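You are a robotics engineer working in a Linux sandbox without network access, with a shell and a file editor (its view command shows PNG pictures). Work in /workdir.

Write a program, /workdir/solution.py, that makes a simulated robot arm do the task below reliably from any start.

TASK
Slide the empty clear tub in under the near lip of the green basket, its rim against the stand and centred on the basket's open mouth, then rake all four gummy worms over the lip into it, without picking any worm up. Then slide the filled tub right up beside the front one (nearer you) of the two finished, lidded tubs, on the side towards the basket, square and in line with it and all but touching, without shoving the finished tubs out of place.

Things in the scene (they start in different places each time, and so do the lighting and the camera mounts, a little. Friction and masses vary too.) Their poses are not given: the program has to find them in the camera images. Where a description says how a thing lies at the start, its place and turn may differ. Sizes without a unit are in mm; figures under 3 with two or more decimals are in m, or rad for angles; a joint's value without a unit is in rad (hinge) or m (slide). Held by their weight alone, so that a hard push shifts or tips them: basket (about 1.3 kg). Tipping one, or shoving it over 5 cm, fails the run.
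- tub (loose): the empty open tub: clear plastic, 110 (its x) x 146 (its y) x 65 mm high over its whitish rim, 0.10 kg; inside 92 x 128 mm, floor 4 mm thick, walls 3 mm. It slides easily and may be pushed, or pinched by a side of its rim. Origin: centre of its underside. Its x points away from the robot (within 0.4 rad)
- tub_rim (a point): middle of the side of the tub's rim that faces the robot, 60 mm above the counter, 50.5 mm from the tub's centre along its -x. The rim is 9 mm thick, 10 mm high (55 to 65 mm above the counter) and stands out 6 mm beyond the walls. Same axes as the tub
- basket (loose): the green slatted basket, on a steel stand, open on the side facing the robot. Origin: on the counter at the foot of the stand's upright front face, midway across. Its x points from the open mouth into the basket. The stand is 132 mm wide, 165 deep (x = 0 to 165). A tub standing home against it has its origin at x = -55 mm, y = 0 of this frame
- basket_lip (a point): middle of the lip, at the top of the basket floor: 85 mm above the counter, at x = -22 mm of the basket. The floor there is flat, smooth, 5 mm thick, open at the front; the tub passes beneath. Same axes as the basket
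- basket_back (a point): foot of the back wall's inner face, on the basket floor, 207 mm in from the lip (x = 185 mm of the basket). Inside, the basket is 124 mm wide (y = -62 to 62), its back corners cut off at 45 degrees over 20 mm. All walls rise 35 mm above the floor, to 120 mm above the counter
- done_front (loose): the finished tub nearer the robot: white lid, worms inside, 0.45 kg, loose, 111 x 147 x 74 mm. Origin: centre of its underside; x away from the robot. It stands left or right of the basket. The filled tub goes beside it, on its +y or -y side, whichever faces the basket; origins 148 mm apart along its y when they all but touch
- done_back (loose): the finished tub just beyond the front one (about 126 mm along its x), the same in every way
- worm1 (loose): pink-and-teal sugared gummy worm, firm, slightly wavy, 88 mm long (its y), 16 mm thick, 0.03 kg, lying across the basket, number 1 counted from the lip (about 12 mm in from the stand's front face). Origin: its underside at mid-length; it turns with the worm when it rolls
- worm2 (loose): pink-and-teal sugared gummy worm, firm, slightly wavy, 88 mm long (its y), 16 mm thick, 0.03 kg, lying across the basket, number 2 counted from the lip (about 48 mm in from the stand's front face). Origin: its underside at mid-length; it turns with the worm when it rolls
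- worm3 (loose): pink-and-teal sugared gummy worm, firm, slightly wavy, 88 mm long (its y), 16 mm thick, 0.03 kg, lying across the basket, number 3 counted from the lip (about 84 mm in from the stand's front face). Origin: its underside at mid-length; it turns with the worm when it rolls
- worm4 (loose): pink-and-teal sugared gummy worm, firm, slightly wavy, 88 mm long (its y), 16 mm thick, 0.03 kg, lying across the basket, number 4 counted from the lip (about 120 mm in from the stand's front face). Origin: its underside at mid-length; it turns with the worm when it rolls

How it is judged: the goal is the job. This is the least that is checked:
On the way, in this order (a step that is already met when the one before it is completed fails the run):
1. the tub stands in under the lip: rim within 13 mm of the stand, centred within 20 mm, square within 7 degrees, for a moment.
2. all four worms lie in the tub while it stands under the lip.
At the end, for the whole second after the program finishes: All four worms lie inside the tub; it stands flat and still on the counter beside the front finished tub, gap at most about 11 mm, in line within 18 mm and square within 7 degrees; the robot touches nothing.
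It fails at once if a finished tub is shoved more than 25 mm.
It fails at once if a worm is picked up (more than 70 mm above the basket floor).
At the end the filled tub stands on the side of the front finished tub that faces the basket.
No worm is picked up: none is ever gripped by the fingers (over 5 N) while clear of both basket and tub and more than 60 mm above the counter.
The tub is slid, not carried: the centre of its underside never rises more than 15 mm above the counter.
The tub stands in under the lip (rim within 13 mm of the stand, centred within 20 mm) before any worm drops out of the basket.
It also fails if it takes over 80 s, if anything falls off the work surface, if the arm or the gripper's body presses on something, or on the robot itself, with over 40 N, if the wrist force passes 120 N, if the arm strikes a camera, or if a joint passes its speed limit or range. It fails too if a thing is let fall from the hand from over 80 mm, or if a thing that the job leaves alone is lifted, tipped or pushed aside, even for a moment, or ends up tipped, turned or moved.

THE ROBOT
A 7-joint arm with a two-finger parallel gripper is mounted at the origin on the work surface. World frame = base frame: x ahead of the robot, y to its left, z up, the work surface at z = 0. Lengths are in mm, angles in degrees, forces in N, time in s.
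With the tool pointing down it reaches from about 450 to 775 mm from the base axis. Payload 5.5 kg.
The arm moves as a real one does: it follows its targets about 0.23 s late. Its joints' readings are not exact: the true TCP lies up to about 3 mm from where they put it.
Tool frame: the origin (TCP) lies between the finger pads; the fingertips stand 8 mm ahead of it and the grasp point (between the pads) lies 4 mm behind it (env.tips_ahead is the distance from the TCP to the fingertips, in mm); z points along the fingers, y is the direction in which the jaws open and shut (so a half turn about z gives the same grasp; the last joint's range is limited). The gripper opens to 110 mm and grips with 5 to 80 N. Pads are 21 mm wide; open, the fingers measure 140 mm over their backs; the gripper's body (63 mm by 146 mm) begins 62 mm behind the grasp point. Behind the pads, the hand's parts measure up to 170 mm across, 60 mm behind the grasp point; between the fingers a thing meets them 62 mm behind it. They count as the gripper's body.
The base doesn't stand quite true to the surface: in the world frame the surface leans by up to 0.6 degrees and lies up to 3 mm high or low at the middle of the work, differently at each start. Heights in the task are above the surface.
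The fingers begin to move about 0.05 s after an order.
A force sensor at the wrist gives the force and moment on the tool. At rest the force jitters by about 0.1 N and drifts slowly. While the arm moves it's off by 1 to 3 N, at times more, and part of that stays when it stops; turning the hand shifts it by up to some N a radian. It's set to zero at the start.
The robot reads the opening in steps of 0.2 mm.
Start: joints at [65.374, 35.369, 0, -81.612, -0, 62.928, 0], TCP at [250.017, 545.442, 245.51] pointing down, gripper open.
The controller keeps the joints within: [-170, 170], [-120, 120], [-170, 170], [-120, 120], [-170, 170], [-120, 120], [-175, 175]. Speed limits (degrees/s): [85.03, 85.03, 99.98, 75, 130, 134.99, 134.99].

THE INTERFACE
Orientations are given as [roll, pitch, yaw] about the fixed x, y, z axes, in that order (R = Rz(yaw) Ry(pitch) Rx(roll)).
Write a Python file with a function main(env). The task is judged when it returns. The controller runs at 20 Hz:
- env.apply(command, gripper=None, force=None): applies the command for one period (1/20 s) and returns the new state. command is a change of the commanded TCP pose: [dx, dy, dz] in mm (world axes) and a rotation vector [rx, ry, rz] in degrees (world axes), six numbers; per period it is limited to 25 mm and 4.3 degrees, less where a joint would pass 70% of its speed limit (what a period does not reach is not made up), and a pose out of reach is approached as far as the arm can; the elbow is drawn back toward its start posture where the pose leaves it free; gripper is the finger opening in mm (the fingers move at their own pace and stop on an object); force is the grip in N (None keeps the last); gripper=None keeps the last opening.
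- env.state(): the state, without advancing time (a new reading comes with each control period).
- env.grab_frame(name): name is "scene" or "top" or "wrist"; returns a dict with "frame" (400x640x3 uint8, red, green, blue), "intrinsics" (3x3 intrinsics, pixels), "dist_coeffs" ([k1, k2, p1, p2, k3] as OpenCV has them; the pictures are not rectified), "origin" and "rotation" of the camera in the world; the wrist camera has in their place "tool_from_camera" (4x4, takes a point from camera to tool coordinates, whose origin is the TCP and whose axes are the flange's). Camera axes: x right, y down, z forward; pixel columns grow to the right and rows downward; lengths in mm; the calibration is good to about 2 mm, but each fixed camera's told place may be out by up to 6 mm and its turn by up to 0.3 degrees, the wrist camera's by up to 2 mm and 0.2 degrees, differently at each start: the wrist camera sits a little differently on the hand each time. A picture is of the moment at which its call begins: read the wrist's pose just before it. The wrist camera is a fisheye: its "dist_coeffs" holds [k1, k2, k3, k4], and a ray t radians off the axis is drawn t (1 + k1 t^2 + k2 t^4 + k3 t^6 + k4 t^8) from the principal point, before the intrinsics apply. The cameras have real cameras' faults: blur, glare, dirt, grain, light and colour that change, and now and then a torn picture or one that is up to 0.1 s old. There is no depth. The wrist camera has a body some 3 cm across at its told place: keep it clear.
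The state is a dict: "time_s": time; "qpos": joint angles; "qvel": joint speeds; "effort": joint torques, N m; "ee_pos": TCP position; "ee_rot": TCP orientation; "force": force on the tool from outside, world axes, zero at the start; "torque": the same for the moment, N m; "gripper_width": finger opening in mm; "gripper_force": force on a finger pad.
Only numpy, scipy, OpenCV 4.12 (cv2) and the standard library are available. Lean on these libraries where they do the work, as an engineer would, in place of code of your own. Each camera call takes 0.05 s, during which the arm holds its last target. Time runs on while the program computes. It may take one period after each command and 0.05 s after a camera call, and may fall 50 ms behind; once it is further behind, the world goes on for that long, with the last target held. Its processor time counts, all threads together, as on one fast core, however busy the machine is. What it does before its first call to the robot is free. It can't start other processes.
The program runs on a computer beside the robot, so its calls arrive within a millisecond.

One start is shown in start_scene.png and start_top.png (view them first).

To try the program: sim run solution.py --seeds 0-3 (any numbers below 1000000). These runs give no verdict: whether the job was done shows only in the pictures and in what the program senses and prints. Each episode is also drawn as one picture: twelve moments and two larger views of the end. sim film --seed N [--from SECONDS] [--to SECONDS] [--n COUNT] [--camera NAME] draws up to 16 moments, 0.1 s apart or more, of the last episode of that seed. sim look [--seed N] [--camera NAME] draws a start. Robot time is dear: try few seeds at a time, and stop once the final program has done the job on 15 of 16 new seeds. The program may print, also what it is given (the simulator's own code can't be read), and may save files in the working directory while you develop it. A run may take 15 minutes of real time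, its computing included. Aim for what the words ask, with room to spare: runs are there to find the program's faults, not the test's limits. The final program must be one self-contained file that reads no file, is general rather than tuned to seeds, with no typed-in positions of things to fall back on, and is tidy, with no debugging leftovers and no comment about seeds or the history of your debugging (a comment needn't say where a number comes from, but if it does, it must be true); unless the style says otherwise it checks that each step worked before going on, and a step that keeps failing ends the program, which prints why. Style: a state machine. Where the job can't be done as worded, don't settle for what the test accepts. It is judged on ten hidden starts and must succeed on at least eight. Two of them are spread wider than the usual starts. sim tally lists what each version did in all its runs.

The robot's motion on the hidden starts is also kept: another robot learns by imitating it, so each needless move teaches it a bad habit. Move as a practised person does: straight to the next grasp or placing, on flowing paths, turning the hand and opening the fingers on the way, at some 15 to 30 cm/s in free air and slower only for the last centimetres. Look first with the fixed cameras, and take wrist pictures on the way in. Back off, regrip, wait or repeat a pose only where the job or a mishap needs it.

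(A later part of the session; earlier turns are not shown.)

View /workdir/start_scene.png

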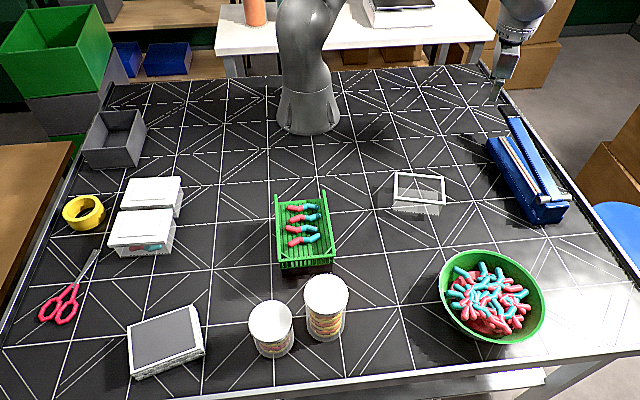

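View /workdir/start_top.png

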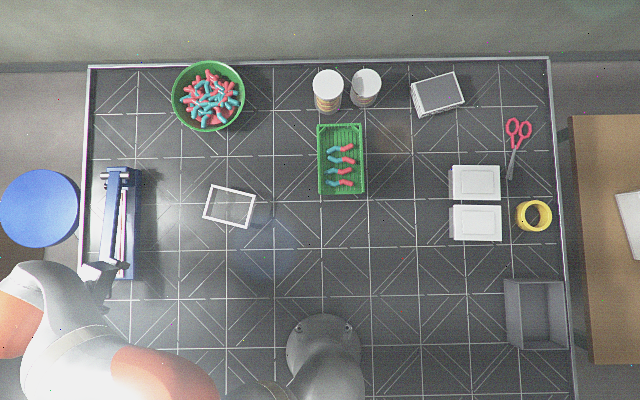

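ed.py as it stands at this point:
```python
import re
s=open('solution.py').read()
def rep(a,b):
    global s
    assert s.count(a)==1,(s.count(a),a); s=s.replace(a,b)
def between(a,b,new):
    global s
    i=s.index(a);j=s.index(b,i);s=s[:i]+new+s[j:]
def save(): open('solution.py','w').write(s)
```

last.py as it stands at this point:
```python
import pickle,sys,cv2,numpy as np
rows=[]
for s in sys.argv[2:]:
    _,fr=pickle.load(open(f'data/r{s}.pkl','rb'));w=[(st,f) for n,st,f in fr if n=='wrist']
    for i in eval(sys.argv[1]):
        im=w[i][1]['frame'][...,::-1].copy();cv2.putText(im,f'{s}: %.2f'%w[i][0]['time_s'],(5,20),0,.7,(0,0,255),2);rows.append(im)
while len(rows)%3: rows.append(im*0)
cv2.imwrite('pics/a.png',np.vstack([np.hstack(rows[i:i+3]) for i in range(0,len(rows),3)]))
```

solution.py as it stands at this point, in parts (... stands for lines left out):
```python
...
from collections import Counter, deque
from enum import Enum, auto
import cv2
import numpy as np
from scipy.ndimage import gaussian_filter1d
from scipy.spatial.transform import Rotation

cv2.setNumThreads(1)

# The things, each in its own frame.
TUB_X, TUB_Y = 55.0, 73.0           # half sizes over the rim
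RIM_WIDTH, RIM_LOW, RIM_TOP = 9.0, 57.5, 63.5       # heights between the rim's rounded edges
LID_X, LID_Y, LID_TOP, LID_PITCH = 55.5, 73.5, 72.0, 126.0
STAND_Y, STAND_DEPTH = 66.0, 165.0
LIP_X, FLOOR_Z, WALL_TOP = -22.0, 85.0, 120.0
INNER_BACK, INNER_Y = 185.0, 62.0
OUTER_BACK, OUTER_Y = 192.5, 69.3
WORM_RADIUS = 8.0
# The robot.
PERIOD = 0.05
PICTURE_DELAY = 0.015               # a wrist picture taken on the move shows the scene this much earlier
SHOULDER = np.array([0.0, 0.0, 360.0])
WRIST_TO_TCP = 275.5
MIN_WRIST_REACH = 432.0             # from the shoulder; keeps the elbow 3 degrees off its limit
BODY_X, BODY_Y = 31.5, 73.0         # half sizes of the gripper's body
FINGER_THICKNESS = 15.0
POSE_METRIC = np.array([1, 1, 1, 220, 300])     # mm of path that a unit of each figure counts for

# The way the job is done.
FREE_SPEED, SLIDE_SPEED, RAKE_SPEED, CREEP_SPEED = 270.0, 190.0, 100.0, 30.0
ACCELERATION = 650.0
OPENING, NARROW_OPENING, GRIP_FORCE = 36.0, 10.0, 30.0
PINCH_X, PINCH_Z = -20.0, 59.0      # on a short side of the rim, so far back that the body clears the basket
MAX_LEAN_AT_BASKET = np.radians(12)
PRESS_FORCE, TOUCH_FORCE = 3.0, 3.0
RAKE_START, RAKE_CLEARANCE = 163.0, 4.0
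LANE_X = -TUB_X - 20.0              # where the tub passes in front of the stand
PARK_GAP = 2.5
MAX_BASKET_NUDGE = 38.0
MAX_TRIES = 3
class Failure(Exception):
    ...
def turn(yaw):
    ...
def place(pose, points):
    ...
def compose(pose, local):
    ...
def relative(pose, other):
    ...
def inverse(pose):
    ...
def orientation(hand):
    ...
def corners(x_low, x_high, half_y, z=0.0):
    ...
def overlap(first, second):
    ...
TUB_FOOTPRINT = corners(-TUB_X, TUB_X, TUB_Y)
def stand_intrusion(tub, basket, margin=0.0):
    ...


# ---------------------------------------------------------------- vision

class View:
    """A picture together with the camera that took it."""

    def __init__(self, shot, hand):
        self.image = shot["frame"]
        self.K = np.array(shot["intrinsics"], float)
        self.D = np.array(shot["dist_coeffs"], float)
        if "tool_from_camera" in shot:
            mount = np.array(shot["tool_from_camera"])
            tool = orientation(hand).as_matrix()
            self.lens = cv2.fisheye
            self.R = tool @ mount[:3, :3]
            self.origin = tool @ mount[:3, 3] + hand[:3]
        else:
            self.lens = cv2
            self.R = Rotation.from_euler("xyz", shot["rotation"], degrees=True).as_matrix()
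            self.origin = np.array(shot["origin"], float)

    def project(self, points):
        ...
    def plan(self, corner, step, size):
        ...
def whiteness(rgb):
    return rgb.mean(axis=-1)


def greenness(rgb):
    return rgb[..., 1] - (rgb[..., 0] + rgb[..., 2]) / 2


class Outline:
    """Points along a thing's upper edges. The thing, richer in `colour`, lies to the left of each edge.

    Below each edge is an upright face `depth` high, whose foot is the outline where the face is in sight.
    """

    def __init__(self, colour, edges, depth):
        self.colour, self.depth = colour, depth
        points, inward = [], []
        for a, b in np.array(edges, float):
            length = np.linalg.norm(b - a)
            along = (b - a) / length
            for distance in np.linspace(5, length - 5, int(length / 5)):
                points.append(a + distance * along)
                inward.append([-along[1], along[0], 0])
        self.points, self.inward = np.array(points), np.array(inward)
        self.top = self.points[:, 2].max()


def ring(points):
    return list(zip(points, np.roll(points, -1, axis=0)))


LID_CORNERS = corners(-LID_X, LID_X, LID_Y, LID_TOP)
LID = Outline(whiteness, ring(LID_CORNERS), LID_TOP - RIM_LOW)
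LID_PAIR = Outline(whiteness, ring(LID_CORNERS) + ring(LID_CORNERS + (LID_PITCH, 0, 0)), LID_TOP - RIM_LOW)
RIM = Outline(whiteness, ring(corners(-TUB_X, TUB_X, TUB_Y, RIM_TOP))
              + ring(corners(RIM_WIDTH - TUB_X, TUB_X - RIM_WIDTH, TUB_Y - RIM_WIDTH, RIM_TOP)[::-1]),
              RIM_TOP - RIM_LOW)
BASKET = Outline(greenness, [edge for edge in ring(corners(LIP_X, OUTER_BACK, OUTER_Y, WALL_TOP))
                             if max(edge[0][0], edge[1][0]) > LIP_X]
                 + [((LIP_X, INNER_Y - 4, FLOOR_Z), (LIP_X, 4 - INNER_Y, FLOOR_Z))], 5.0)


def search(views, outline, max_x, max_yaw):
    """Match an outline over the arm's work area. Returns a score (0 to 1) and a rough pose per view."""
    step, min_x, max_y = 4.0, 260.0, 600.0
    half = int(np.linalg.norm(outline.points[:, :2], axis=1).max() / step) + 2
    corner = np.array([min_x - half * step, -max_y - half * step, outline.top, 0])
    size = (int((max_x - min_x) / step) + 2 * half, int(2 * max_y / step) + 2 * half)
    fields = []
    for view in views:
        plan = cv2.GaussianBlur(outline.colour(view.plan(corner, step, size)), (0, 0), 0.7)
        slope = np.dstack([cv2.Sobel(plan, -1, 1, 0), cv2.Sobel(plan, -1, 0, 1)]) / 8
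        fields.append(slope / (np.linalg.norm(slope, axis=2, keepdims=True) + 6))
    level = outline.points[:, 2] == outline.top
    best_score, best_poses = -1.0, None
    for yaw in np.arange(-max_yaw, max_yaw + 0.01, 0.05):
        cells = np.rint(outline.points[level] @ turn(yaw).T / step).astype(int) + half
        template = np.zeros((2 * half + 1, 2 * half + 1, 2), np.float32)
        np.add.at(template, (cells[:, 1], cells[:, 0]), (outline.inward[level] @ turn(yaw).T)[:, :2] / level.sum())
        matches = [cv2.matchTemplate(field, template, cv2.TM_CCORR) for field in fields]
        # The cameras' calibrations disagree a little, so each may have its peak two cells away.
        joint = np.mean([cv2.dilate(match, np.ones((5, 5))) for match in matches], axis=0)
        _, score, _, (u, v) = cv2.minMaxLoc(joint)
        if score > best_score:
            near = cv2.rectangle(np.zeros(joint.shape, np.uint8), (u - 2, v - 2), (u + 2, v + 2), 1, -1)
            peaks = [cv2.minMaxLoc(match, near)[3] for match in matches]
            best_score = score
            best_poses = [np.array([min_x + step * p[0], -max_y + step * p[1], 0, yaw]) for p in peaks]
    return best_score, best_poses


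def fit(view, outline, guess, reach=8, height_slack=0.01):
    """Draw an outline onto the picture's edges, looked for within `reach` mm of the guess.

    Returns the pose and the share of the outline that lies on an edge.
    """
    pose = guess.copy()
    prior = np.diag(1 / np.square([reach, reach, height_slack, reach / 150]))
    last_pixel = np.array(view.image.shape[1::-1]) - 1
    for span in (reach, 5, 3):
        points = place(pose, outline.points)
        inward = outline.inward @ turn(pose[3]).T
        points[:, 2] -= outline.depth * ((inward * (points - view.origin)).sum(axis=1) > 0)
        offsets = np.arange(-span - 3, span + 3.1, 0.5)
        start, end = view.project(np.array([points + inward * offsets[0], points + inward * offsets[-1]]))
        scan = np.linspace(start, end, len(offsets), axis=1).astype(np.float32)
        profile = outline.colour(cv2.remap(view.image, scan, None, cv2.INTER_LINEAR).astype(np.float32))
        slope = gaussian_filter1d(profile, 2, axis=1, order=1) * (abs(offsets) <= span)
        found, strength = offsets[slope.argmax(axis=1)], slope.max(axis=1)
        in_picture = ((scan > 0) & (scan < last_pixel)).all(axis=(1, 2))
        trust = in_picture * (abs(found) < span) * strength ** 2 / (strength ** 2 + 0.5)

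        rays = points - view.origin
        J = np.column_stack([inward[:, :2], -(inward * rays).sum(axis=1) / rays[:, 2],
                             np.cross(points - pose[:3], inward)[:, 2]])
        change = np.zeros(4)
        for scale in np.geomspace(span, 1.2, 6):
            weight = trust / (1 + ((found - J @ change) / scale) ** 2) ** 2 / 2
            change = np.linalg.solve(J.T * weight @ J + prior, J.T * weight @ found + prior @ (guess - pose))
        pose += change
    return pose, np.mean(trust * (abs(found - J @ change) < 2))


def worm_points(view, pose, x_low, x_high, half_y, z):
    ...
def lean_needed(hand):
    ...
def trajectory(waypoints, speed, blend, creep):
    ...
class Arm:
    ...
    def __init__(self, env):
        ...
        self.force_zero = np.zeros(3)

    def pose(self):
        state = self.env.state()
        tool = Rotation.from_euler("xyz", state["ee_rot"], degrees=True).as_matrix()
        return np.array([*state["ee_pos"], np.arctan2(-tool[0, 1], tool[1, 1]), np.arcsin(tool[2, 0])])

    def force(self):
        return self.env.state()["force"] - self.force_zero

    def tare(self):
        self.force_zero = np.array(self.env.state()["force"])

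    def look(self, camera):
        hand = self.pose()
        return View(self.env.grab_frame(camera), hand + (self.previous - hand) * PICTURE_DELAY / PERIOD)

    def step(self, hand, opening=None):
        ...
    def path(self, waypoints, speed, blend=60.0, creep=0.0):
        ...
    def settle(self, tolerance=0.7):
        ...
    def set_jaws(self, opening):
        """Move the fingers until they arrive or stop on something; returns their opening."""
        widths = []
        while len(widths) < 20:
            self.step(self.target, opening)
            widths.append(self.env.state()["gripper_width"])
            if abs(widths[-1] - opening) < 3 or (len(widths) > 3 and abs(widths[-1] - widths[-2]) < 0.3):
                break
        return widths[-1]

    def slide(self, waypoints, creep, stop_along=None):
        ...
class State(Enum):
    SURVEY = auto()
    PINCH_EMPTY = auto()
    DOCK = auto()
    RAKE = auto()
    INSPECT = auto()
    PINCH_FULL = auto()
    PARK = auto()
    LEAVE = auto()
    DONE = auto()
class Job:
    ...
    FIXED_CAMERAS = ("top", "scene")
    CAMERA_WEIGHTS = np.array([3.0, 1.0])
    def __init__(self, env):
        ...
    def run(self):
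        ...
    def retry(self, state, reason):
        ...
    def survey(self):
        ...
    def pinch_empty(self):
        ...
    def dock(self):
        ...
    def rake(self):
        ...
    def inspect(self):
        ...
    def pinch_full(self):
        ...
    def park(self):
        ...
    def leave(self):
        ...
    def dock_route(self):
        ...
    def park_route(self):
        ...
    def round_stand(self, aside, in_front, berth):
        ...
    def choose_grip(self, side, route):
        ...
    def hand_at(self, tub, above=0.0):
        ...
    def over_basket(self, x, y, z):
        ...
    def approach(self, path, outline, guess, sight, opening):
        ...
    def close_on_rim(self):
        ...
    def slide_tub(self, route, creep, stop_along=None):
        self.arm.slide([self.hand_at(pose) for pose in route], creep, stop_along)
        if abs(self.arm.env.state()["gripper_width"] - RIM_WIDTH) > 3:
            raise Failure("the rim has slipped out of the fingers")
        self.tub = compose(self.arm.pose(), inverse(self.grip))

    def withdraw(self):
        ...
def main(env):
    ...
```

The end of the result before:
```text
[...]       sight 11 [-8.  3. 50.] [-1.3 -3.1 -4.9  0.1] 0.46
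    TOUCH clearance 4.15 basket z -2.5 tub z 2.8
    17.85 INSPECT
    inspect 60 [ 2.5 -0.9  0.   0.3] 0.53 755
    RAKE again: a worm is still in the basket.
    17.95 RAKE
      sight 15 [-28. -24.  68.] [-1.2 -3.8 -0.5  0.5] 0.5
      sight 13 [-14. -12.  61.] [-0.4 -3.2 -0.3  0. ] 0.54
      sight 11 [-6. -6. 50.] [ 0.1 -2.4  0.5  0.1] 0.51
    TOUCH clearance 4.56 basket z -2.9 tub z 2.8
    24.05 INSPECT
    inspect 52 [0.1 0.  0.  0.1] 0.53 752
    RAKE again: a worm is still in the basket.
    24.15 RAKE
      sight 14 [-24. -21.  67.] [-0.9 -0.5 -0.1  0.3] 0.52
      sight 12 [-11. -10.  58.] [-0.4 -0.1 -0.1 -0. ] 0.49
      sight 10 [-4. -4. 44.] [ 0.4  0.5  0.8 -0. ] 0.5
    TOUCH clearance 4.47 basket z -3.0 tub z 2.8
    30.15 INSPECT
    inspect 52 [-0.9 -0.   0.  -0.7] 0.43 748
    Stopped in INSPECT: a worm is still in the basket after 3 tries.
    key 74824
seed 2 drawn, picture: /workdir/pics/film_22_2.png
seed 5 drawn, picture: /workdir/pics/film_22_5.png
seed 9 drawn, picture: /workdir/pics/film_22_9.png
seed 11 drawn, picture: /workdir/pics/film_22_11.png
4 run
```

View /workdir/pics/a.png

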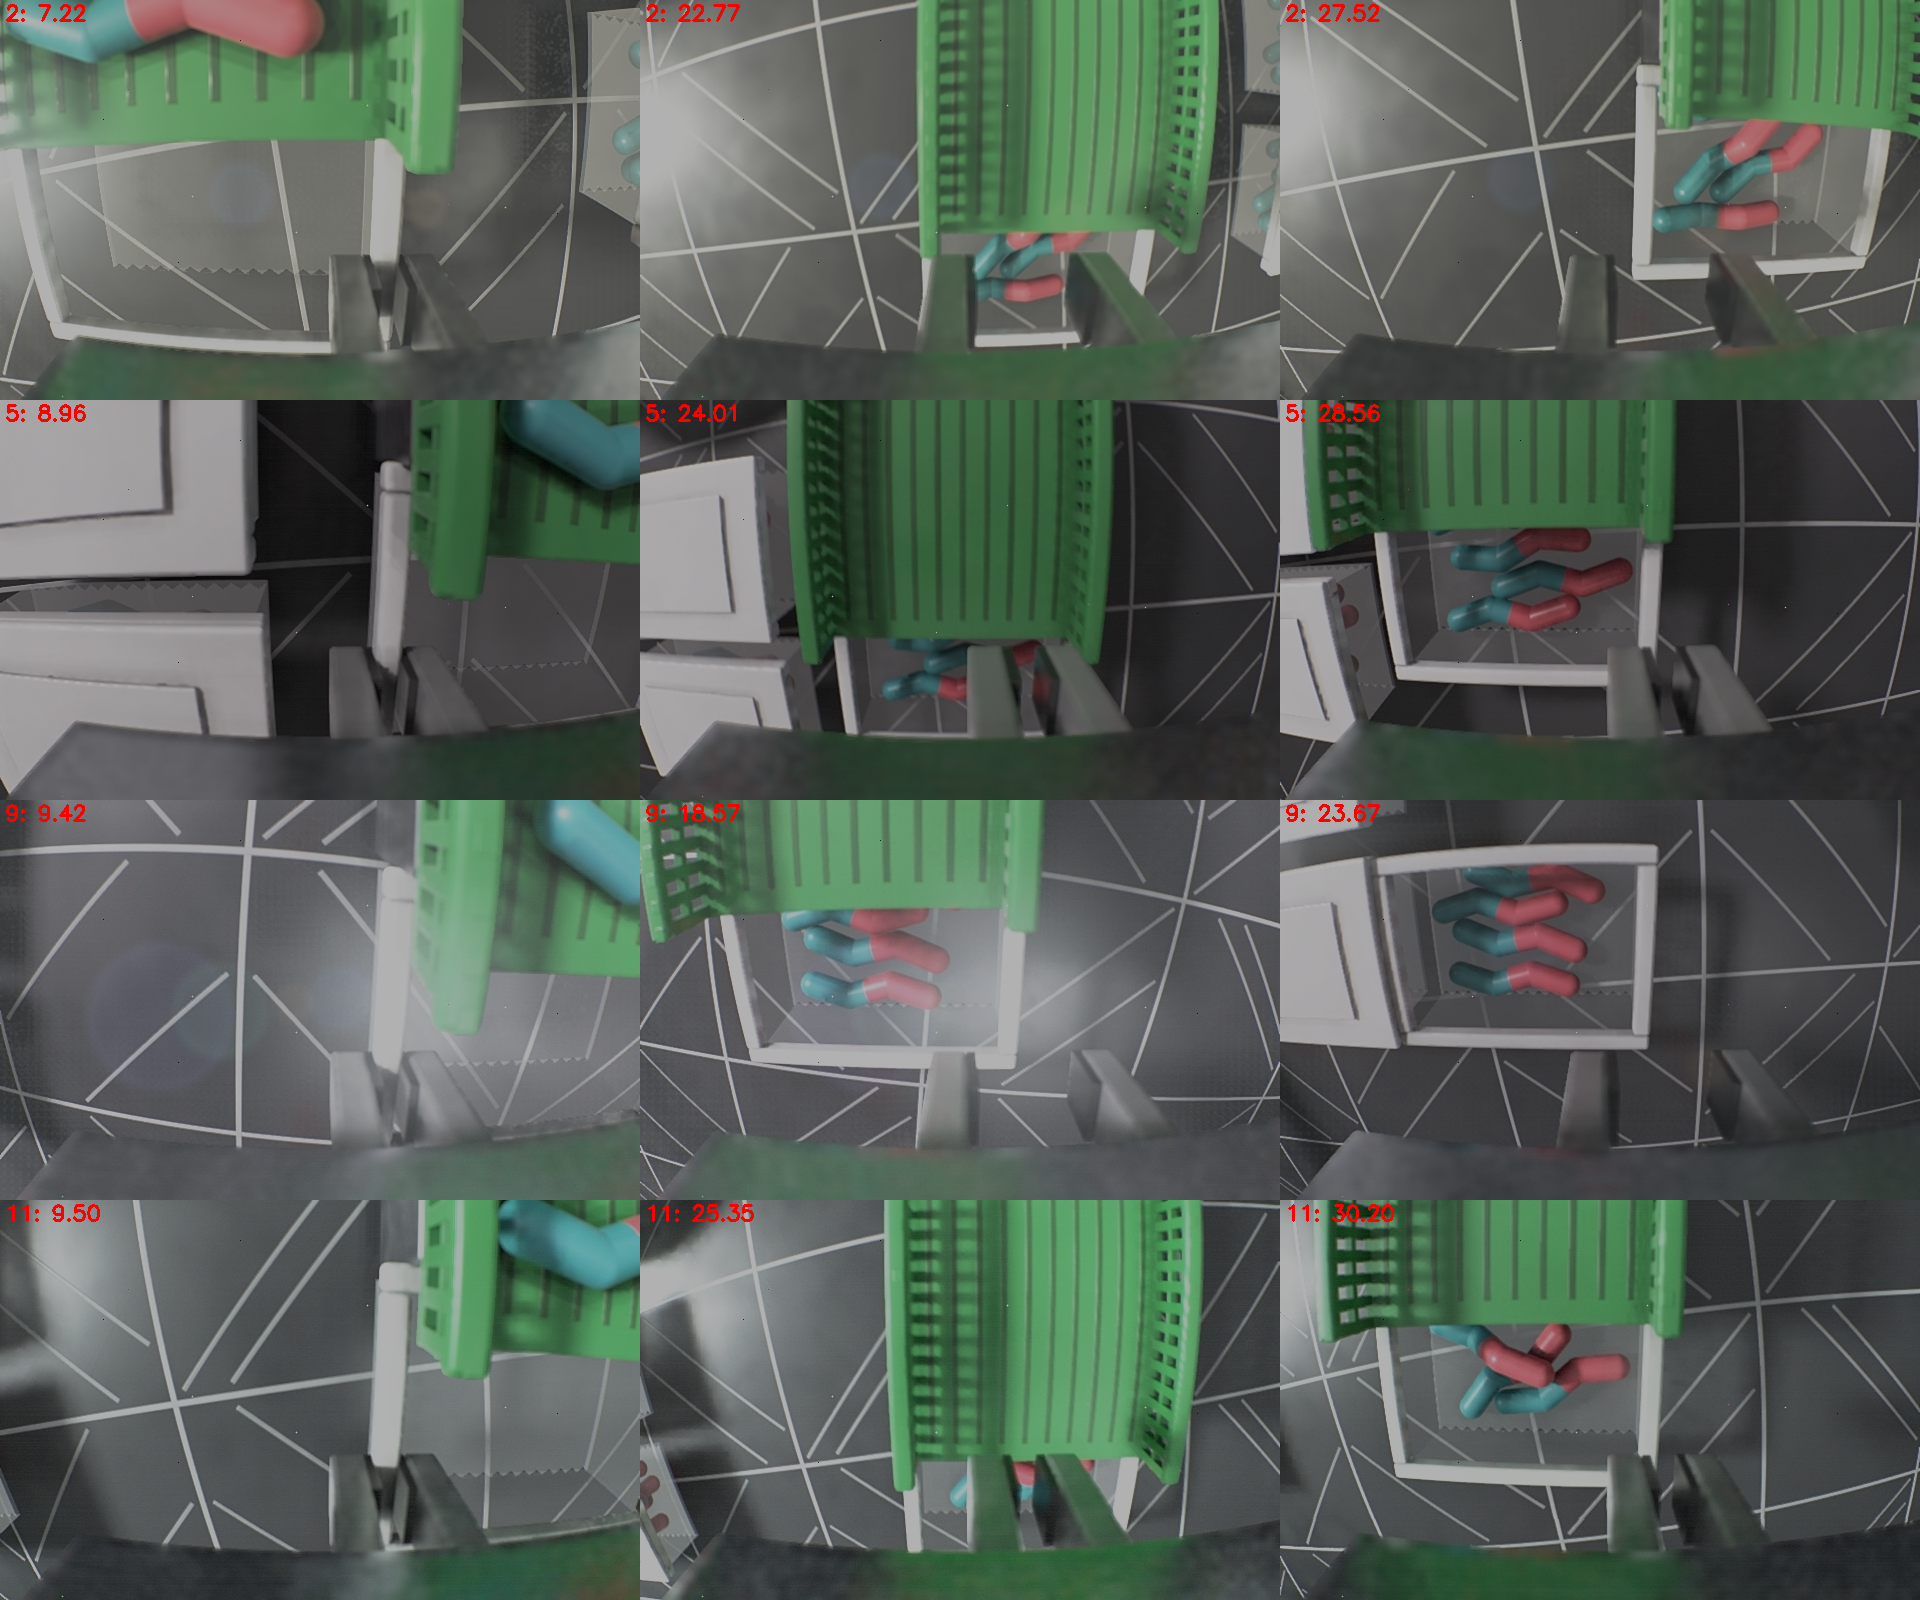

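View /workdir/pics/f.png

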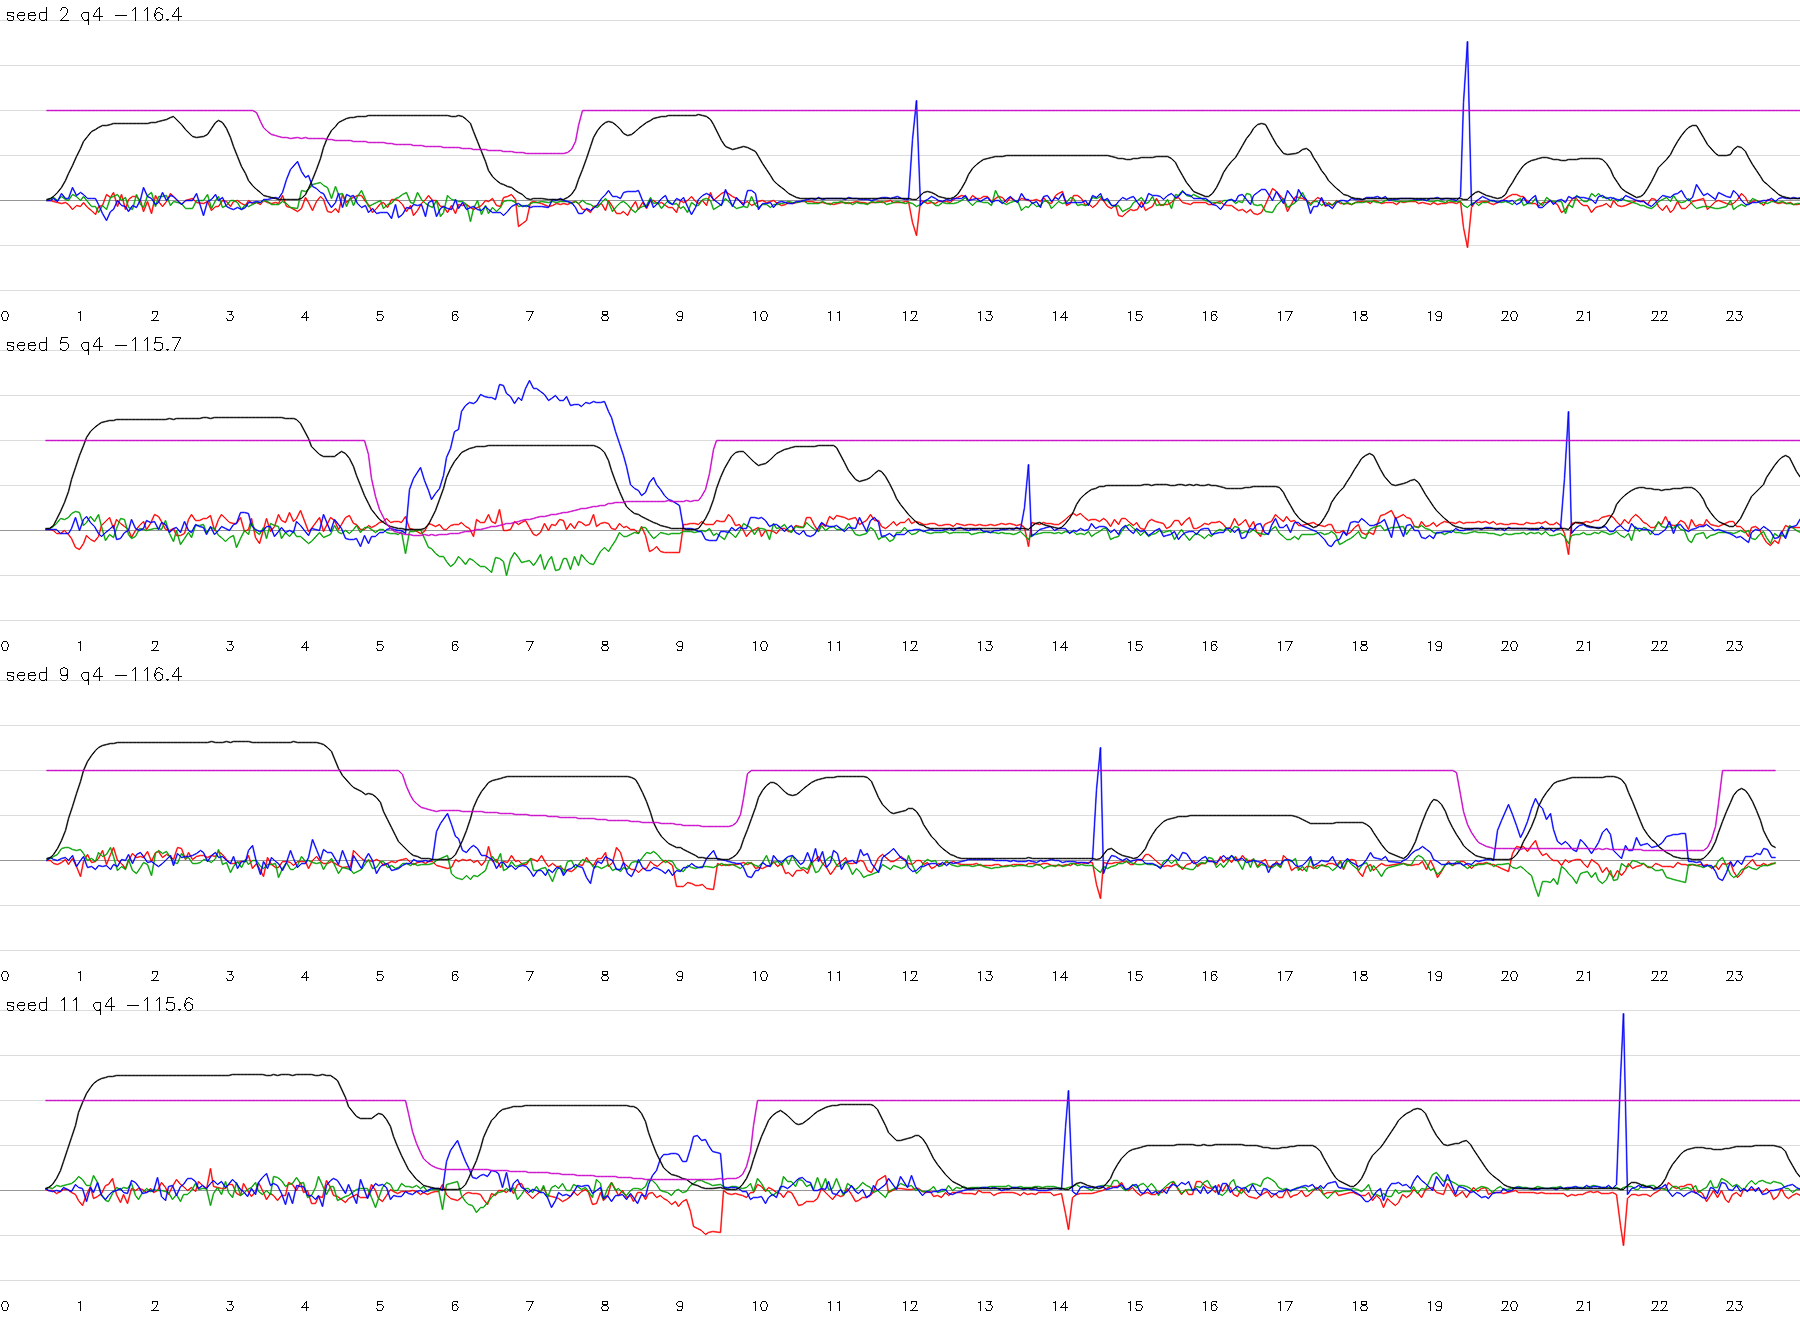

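```bash
cd /workdir; cat > e2.py <<'E'
from ed import *
between("class Outline:","def search(",'''class Outline:
    """Points along a thing's upper edges. The thing, richer in `colour`, lies to the left of each edge.

    An edge is (start, end, drop, inset): the foot of the side beneath it lies `drop` lower and `inset`
    further in, and takes the edge's place in the outline when the camera sees that side.
    """

    def __init__(self, colour, edges):
        self.colour = colour
        points, feet, inward = [], [], []
        for start, end, drop, inset in edges:
            length = np.linalg.norm(end - start)
            along = (end - start) / length
            for distance in np.linspace(5, length - 5, int(length / 5)):
                points.append(start + distance * along)
                inward.append(np.array([-along[1], along[0], 0]))
                feet.append(points[-1] + inset * inward[-1] - (0, 0, drop))
        self.points, self.feet, self.inward = np.array(points), np.array(feet), np.array(inward)
        self.top = self.points[:, 2].max()

    def seen_from(self, eye):
        """The points of the outline for an eye given in the thing's frame."""
        def outwardness(points):
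            return ((points - eye) * self.inward).sum(axis=1) / (points - eye)[:, 2]
        return np.where((outwardness(self.feet) > outwardness(self.points))[:, None], self.feet, self.points)


def ring(points, drop, inset=0.0):
    return [(start, end, drop, inset) for start, end in zip(points, np.roll(points, -1, axis=0))]


def basket_edges():
    back, left, _, right = ring(corners(LIP_X, OUTER_BACK, OUTER_Y, WALL_TOP), 40, 3)
    lip = ring(corners(LIP_X, INNER_BACK, INNER_Y - 4, FLOOR_Z), 5)[2]
    return [back, left, lip, right]


LID_CORNERS = corners(-LID_X, LID_X, LID_Y, LID_TOP)
LID = Outline(whiteness, ring(LID_CORNERS, 15))
LID_PAIR = Outline(whiteness, ring(LID_CORNERS, 15) + ring(LID_CORNERS + (LID_PITCH, 0, 0), 15))
RIM = Outline(whiteness, ring(corners(-TUB_X, TUB_X, TUB_Y, RIM_TOP), 7)
              + ring(corners(RIM_WIDTH - TUB_X, TUB_X - RIM_WIDTH, TUB_Y - RIM_WIDTH, RIM_TOP)[::-1], 7))
BASKET = Outline(greenness, basket_edges())


''')
rep("RIM_WIDTH, RIM_LOW, RIM_TOP = 9.0, 57.5, 63.5       # heights between the rim's rounded edges","RIM_WIDTH, RIM_TOP = 9.0, 65.0")
rep("        points = place(pose, outline.points)\n","        points = place(pose, outline.seen_from(place(inverse(pose), view.origin)))\n")
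rep("        points[:, 2] -= outline.depth * ((inward * (points - view.origin)).sum(axis=1) > 0)\n","")
rep("    last_pixel = np.array(view.image.shape[1::-1]) - 1\n","")
rep("        in_picture = ((scan > 0) & (scan < last_pixel)).all(axis=(1, 2))\n        trust = in_picture *","        in_sight = cv2.remap(view.clear, scan, None, cv2.INTER_NEAREST).all(axis=1)\n        trust = in_sight *")
rep("def __init__(self, shot, hand):\n        self.image = shot[\"frame\"]\n","def __init__(self, shot, hand, opening):\n        self.image = shot[\"frame\"]\n        self.clear = np.ones(self.image.shape[:2], np.uint8)    # 0 where the gripper is in the way\n")
rep("mount[:3, 3] + hand[:3]\n",'''mount[:3, 3] + hand[:3]
            fingers = [np.vstack([corners(-PAD_X, PAD_X, FINGER_THICKNESS / 2, z) for z in (8, -60)])
                       + (0, side * (opening + FINGER_THICKNESS) / 2, 0) for side in (-1, 1)]
            for part in (*fingers, corners(-BODY_X, BODY_X, BODY_Y, -66)):
                cv2.fillConvexPoly(self.clear, cv2.convexHull(np.int32(self.project(part @ tool.T + hand[:3]))), 0)
''')
rep("FINGER_THICKNESS = 15.0","PAD_X, FINGER_THICKNESS = 10.5, 15.0")
rep('''        hand = self.pose()
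        return View(self.env.grab_frame(camera), hand + (self.previous - hand) * PICTURE_DELAY / PERIOD)''','''        hand, opening = self.pose(), self.opening()
        return View(self.env.grab_frame(camera), hand + (self.previous - hand) * PICTURE_DELAY / PERIOD, opening)''')
s_=None
rep('self.arm.env.state()["gripper_width"]','self.arm.opening()')
rep('widths.append(self.env.state()["gripper_width"])','widths.append(self.opening())')
rep("    def force(self):",'    def opening(self):\n        return self.env.state()["gripper_width"]\n\n    def force(self):')
save()
E
python3 e2.py
cat > off.py <<'E'
from solution import *
import pickle
np.set_printoptions(precision=1,suppress=True,linewidth=220);k=np.array([1,1,1,57.3])
def hp(state):
    tool = Rotation.from_euler("xyz", state["ee_rot"], degrees=True).as_matrix()
    return np.array([*state["ee_pos"], np.arctan2(-tool[0, 1], tool[1, 1]), np.arcsin(tool[2, 0])])
def load(s):
    log,fr=pickle.load(open(f'data/r{s}.pkl','rb'))
    T=np.array([l[1]['time_s'] for l in log]);P=np.array([hp(l[1]) for l in log]);V=[]
    for n,st,f in fr:
        h=np.array([np.interp(st['time_s']-.015,T,a) for a in P.T]);v=View(f,h,st['gripper_width']);v.hand=h;v.n=n;v.t=st['time_s'];V.append(v)
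    return V
def draw(v,*ops):
    im=v.image[...,::-1].copy();im[v.clear==0]//=2;im=cv2.resize(im,None,fx=1.5,fy=1.5)
    for o,p in ops:
        for q in v.project(place(p,o.seen_from(place(inverse(p),v.origin)))): cv2.circle(im,tuple(np.int32(np.rint((q+.5)*1.5-.5))),1,(0,0,255),-1)
    return im
def sheet(ims,n=2):
    while len(ims)%n: ims.append(ims[0]*0)
    cv2.imwrite('pics/a.png',np.vstack([np.hstack(ims[i:i+n]) for i in range(0,len(ims),n)]))
E
cat > t4.py <<'E'
from off import *
ims=[]
for s in(2,5,9,11):
    V=load(s);print('seed',s)
    P=[]
    for o,my in((RIM,.6),(BASKET,.4)):
        sc,g=search(V[:2],o,700,my);r=[fit(v,o,p) for v,p in zip(V,g)];print(r[0][0]*k,(r[1][0]-r[0][0])*k,round(r[0][1],2),round(r[1][1],2));P.append(r[0][0])
    t,b=P
    for i in(2,3,4,5):
        t,q=fit(V[i],RIM,t,14 if i==2 else 6,5);print(' tub',t*k,round(q,2))
    ims.append(draw(V[5],(RIM,t)));g=relative(V[5].hand,t)
    for i in(7,8,9):
        b,q=fit(V[i],BASKET,b,14,5);print(' bas',b*k,round(q,2))
    t=compose(V[6].hand,g);print(' held',t*k)
    for i in(6,11):
        b2,q=fit(V[i],BASKET,b,8,3);t2,q2=fit(V[i],RIM,t,8,3);print(' ',i,b2*k,round(q,2),t2*k,round(q2,2),relative(b2,t2)*k)
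    ims.append(draw(V[11],(RIM,t2),(BASKET,b2)))
sheet(ims[:6])
E
python3 t4.py
```

View /workdir/pics/a.png

```text
seed 2
[489.3 427.7   0.  -17.7] [-13.4   3.3  -0.   -0. ] 0.91 0.7
[526.6  20.4   0.   -8.4] [-7.3  3.3 -0.   0.1] 0.98 0.91
 tub [479.9 427.6   5.7 -17.8] 0.81
 tub [481.1 427.4   6.7 -18.1] 0.9
 tub [481.3 426.5   4.4 -18.2] 0.74
 tub [482.3 427.2   2.4 -18.2] 0.52
 bas [519.   20.6  -0.6  -8.4] 0.43
 bas [517.8  21.1  -0.1  -8.3] 0.37
 bas [514.8  21.2  -0.7  -8.4] 0.31
 held [466.8  27.6   0.7  -8.4]
  6 [521.1  18.1  -0.8  -8.5] 0.21 [468.5  27.3  -0.   -8.6] 0.29 [-53.4   1.3   0.8  -0.1]
  11 [519.5  18.1  -0.8  -8.1] 0.24 [461.   28.9  -1.1  -8.2] 0.45 [-59.4   2.4  -0.3  -0.1]
seed 5
[ 387.8 -290.6   -0.   -18.6] [ 4.2 -5.4  0.   0.7] 0.89 0.93
[522.2 135.4  -0.   -4.8] [-0.6 -1.8  0.   0.5] 0.97 0.89
 tub [ 392.1 -292.6   -2.4  -18.8] 0.99
 tub [ 392.  -293.5   -2.4  -18.8] 0.95
 tub [ 391.9 -294.1   -2.3  -18.8] 0.9
 tub [ 392.4 -293.    -3.2  -19. ] 0.33
 bas [527.4 138.4  -0.6  -4.9] 0.51
 bas [527.8 138.2  -0.7  -4.8] 0.44
 bas [527.  137.9   0.2  -4.6] 0.38
 held [473.6 138.3   0.6  -4.5]
  6 [527.4 134.6   0.3  -4.8] 0.14 [473.4 138.2   0.9  -4.4] 0.14 [-54.2  -0.8   0.6   0.4]
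  11 [529.9 134.8   0.3  -4.8] 0.3 [475.7 137.8  -0.2  -4.7] 0.4 [-54.2  -1.5  -0.5   0.1]
seed 9
[ 422.5 -410.6    0.    16.4] [-7.2  1.9 -0.   0.2] 0.91 0.94
[496.5  36.9   0.    5.5] [12.1  3.6 -0.   0.2] 0.81 0.61
 tub [ 419.1 -411.9    3.8   16.2] 0.89
 tub [ 418.8 -413.     4.2   16.3] 0.8
 tub [ 418.5 -413.4    4.9   16.3] 0.78
 tub [ 417.5 -413.     3.8   16. ] 0.3
 bas [496.1  38.8  -0.5   4.9] 0.47
 bas [496.6  38.8  -0.3   4.9] 0.41
 bas [495.8  38.1   0.    5.1] 0.35
 held [443.5  29.9   2.2   5.3]
  6 [496.5  34.9   0.1   4.9] 0.14 [444.8  30.4   2.6   5.1] 0.14 [-51.9   0.    2.5   0.2]
  11 [499.   35.6  -0.    4.8] 0.23 [444.4  29.   -0.2   5.5] 0.46 [-54.9  -1.9  -0.2   0.7]
seed 11
[ 399.5 -436.5    0.   -14.6] [ 4.8 -2.2 -0.  -0.1] 0.85 0.72
[516.2 -17.    0.   -9.8] [ 4.  -3.  -0.   0.2] 0.82 0.92
 tub [ 405.1 -433.9    1.3  -15.3] 0.92
 tub [ 404.9 -435.3    0.4  -15.4] 0.88
 tub [ 404.8 -435.7    0.7  -15.4] 0.81
 tub [ 404.9 -434.3   -0.3  -15.7] 0.32
 bas [521.7 -15.8  -4.7 -10.1] 0.47
 bas [522.3 -15.3  -3.9 -10.3] 0.42
 bas [520.2 -15.5  -2.8 -10. ] 0.35
 held [469.8  -5.5  -1.4  -9.6]
  6 [521.9 -18.1  -2.8 -10.7] 0.14 [467.7  -5.3  -1.8 -10.6] 0.21 [-55.7   2.6   1.    0.1]
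  11 [523.8 -18.6  -6.8 -10.2] 0.29 [468.1  -6.6  -3.9 -10.1] 0.44 [-57.    2.    2.9   0.1]
```

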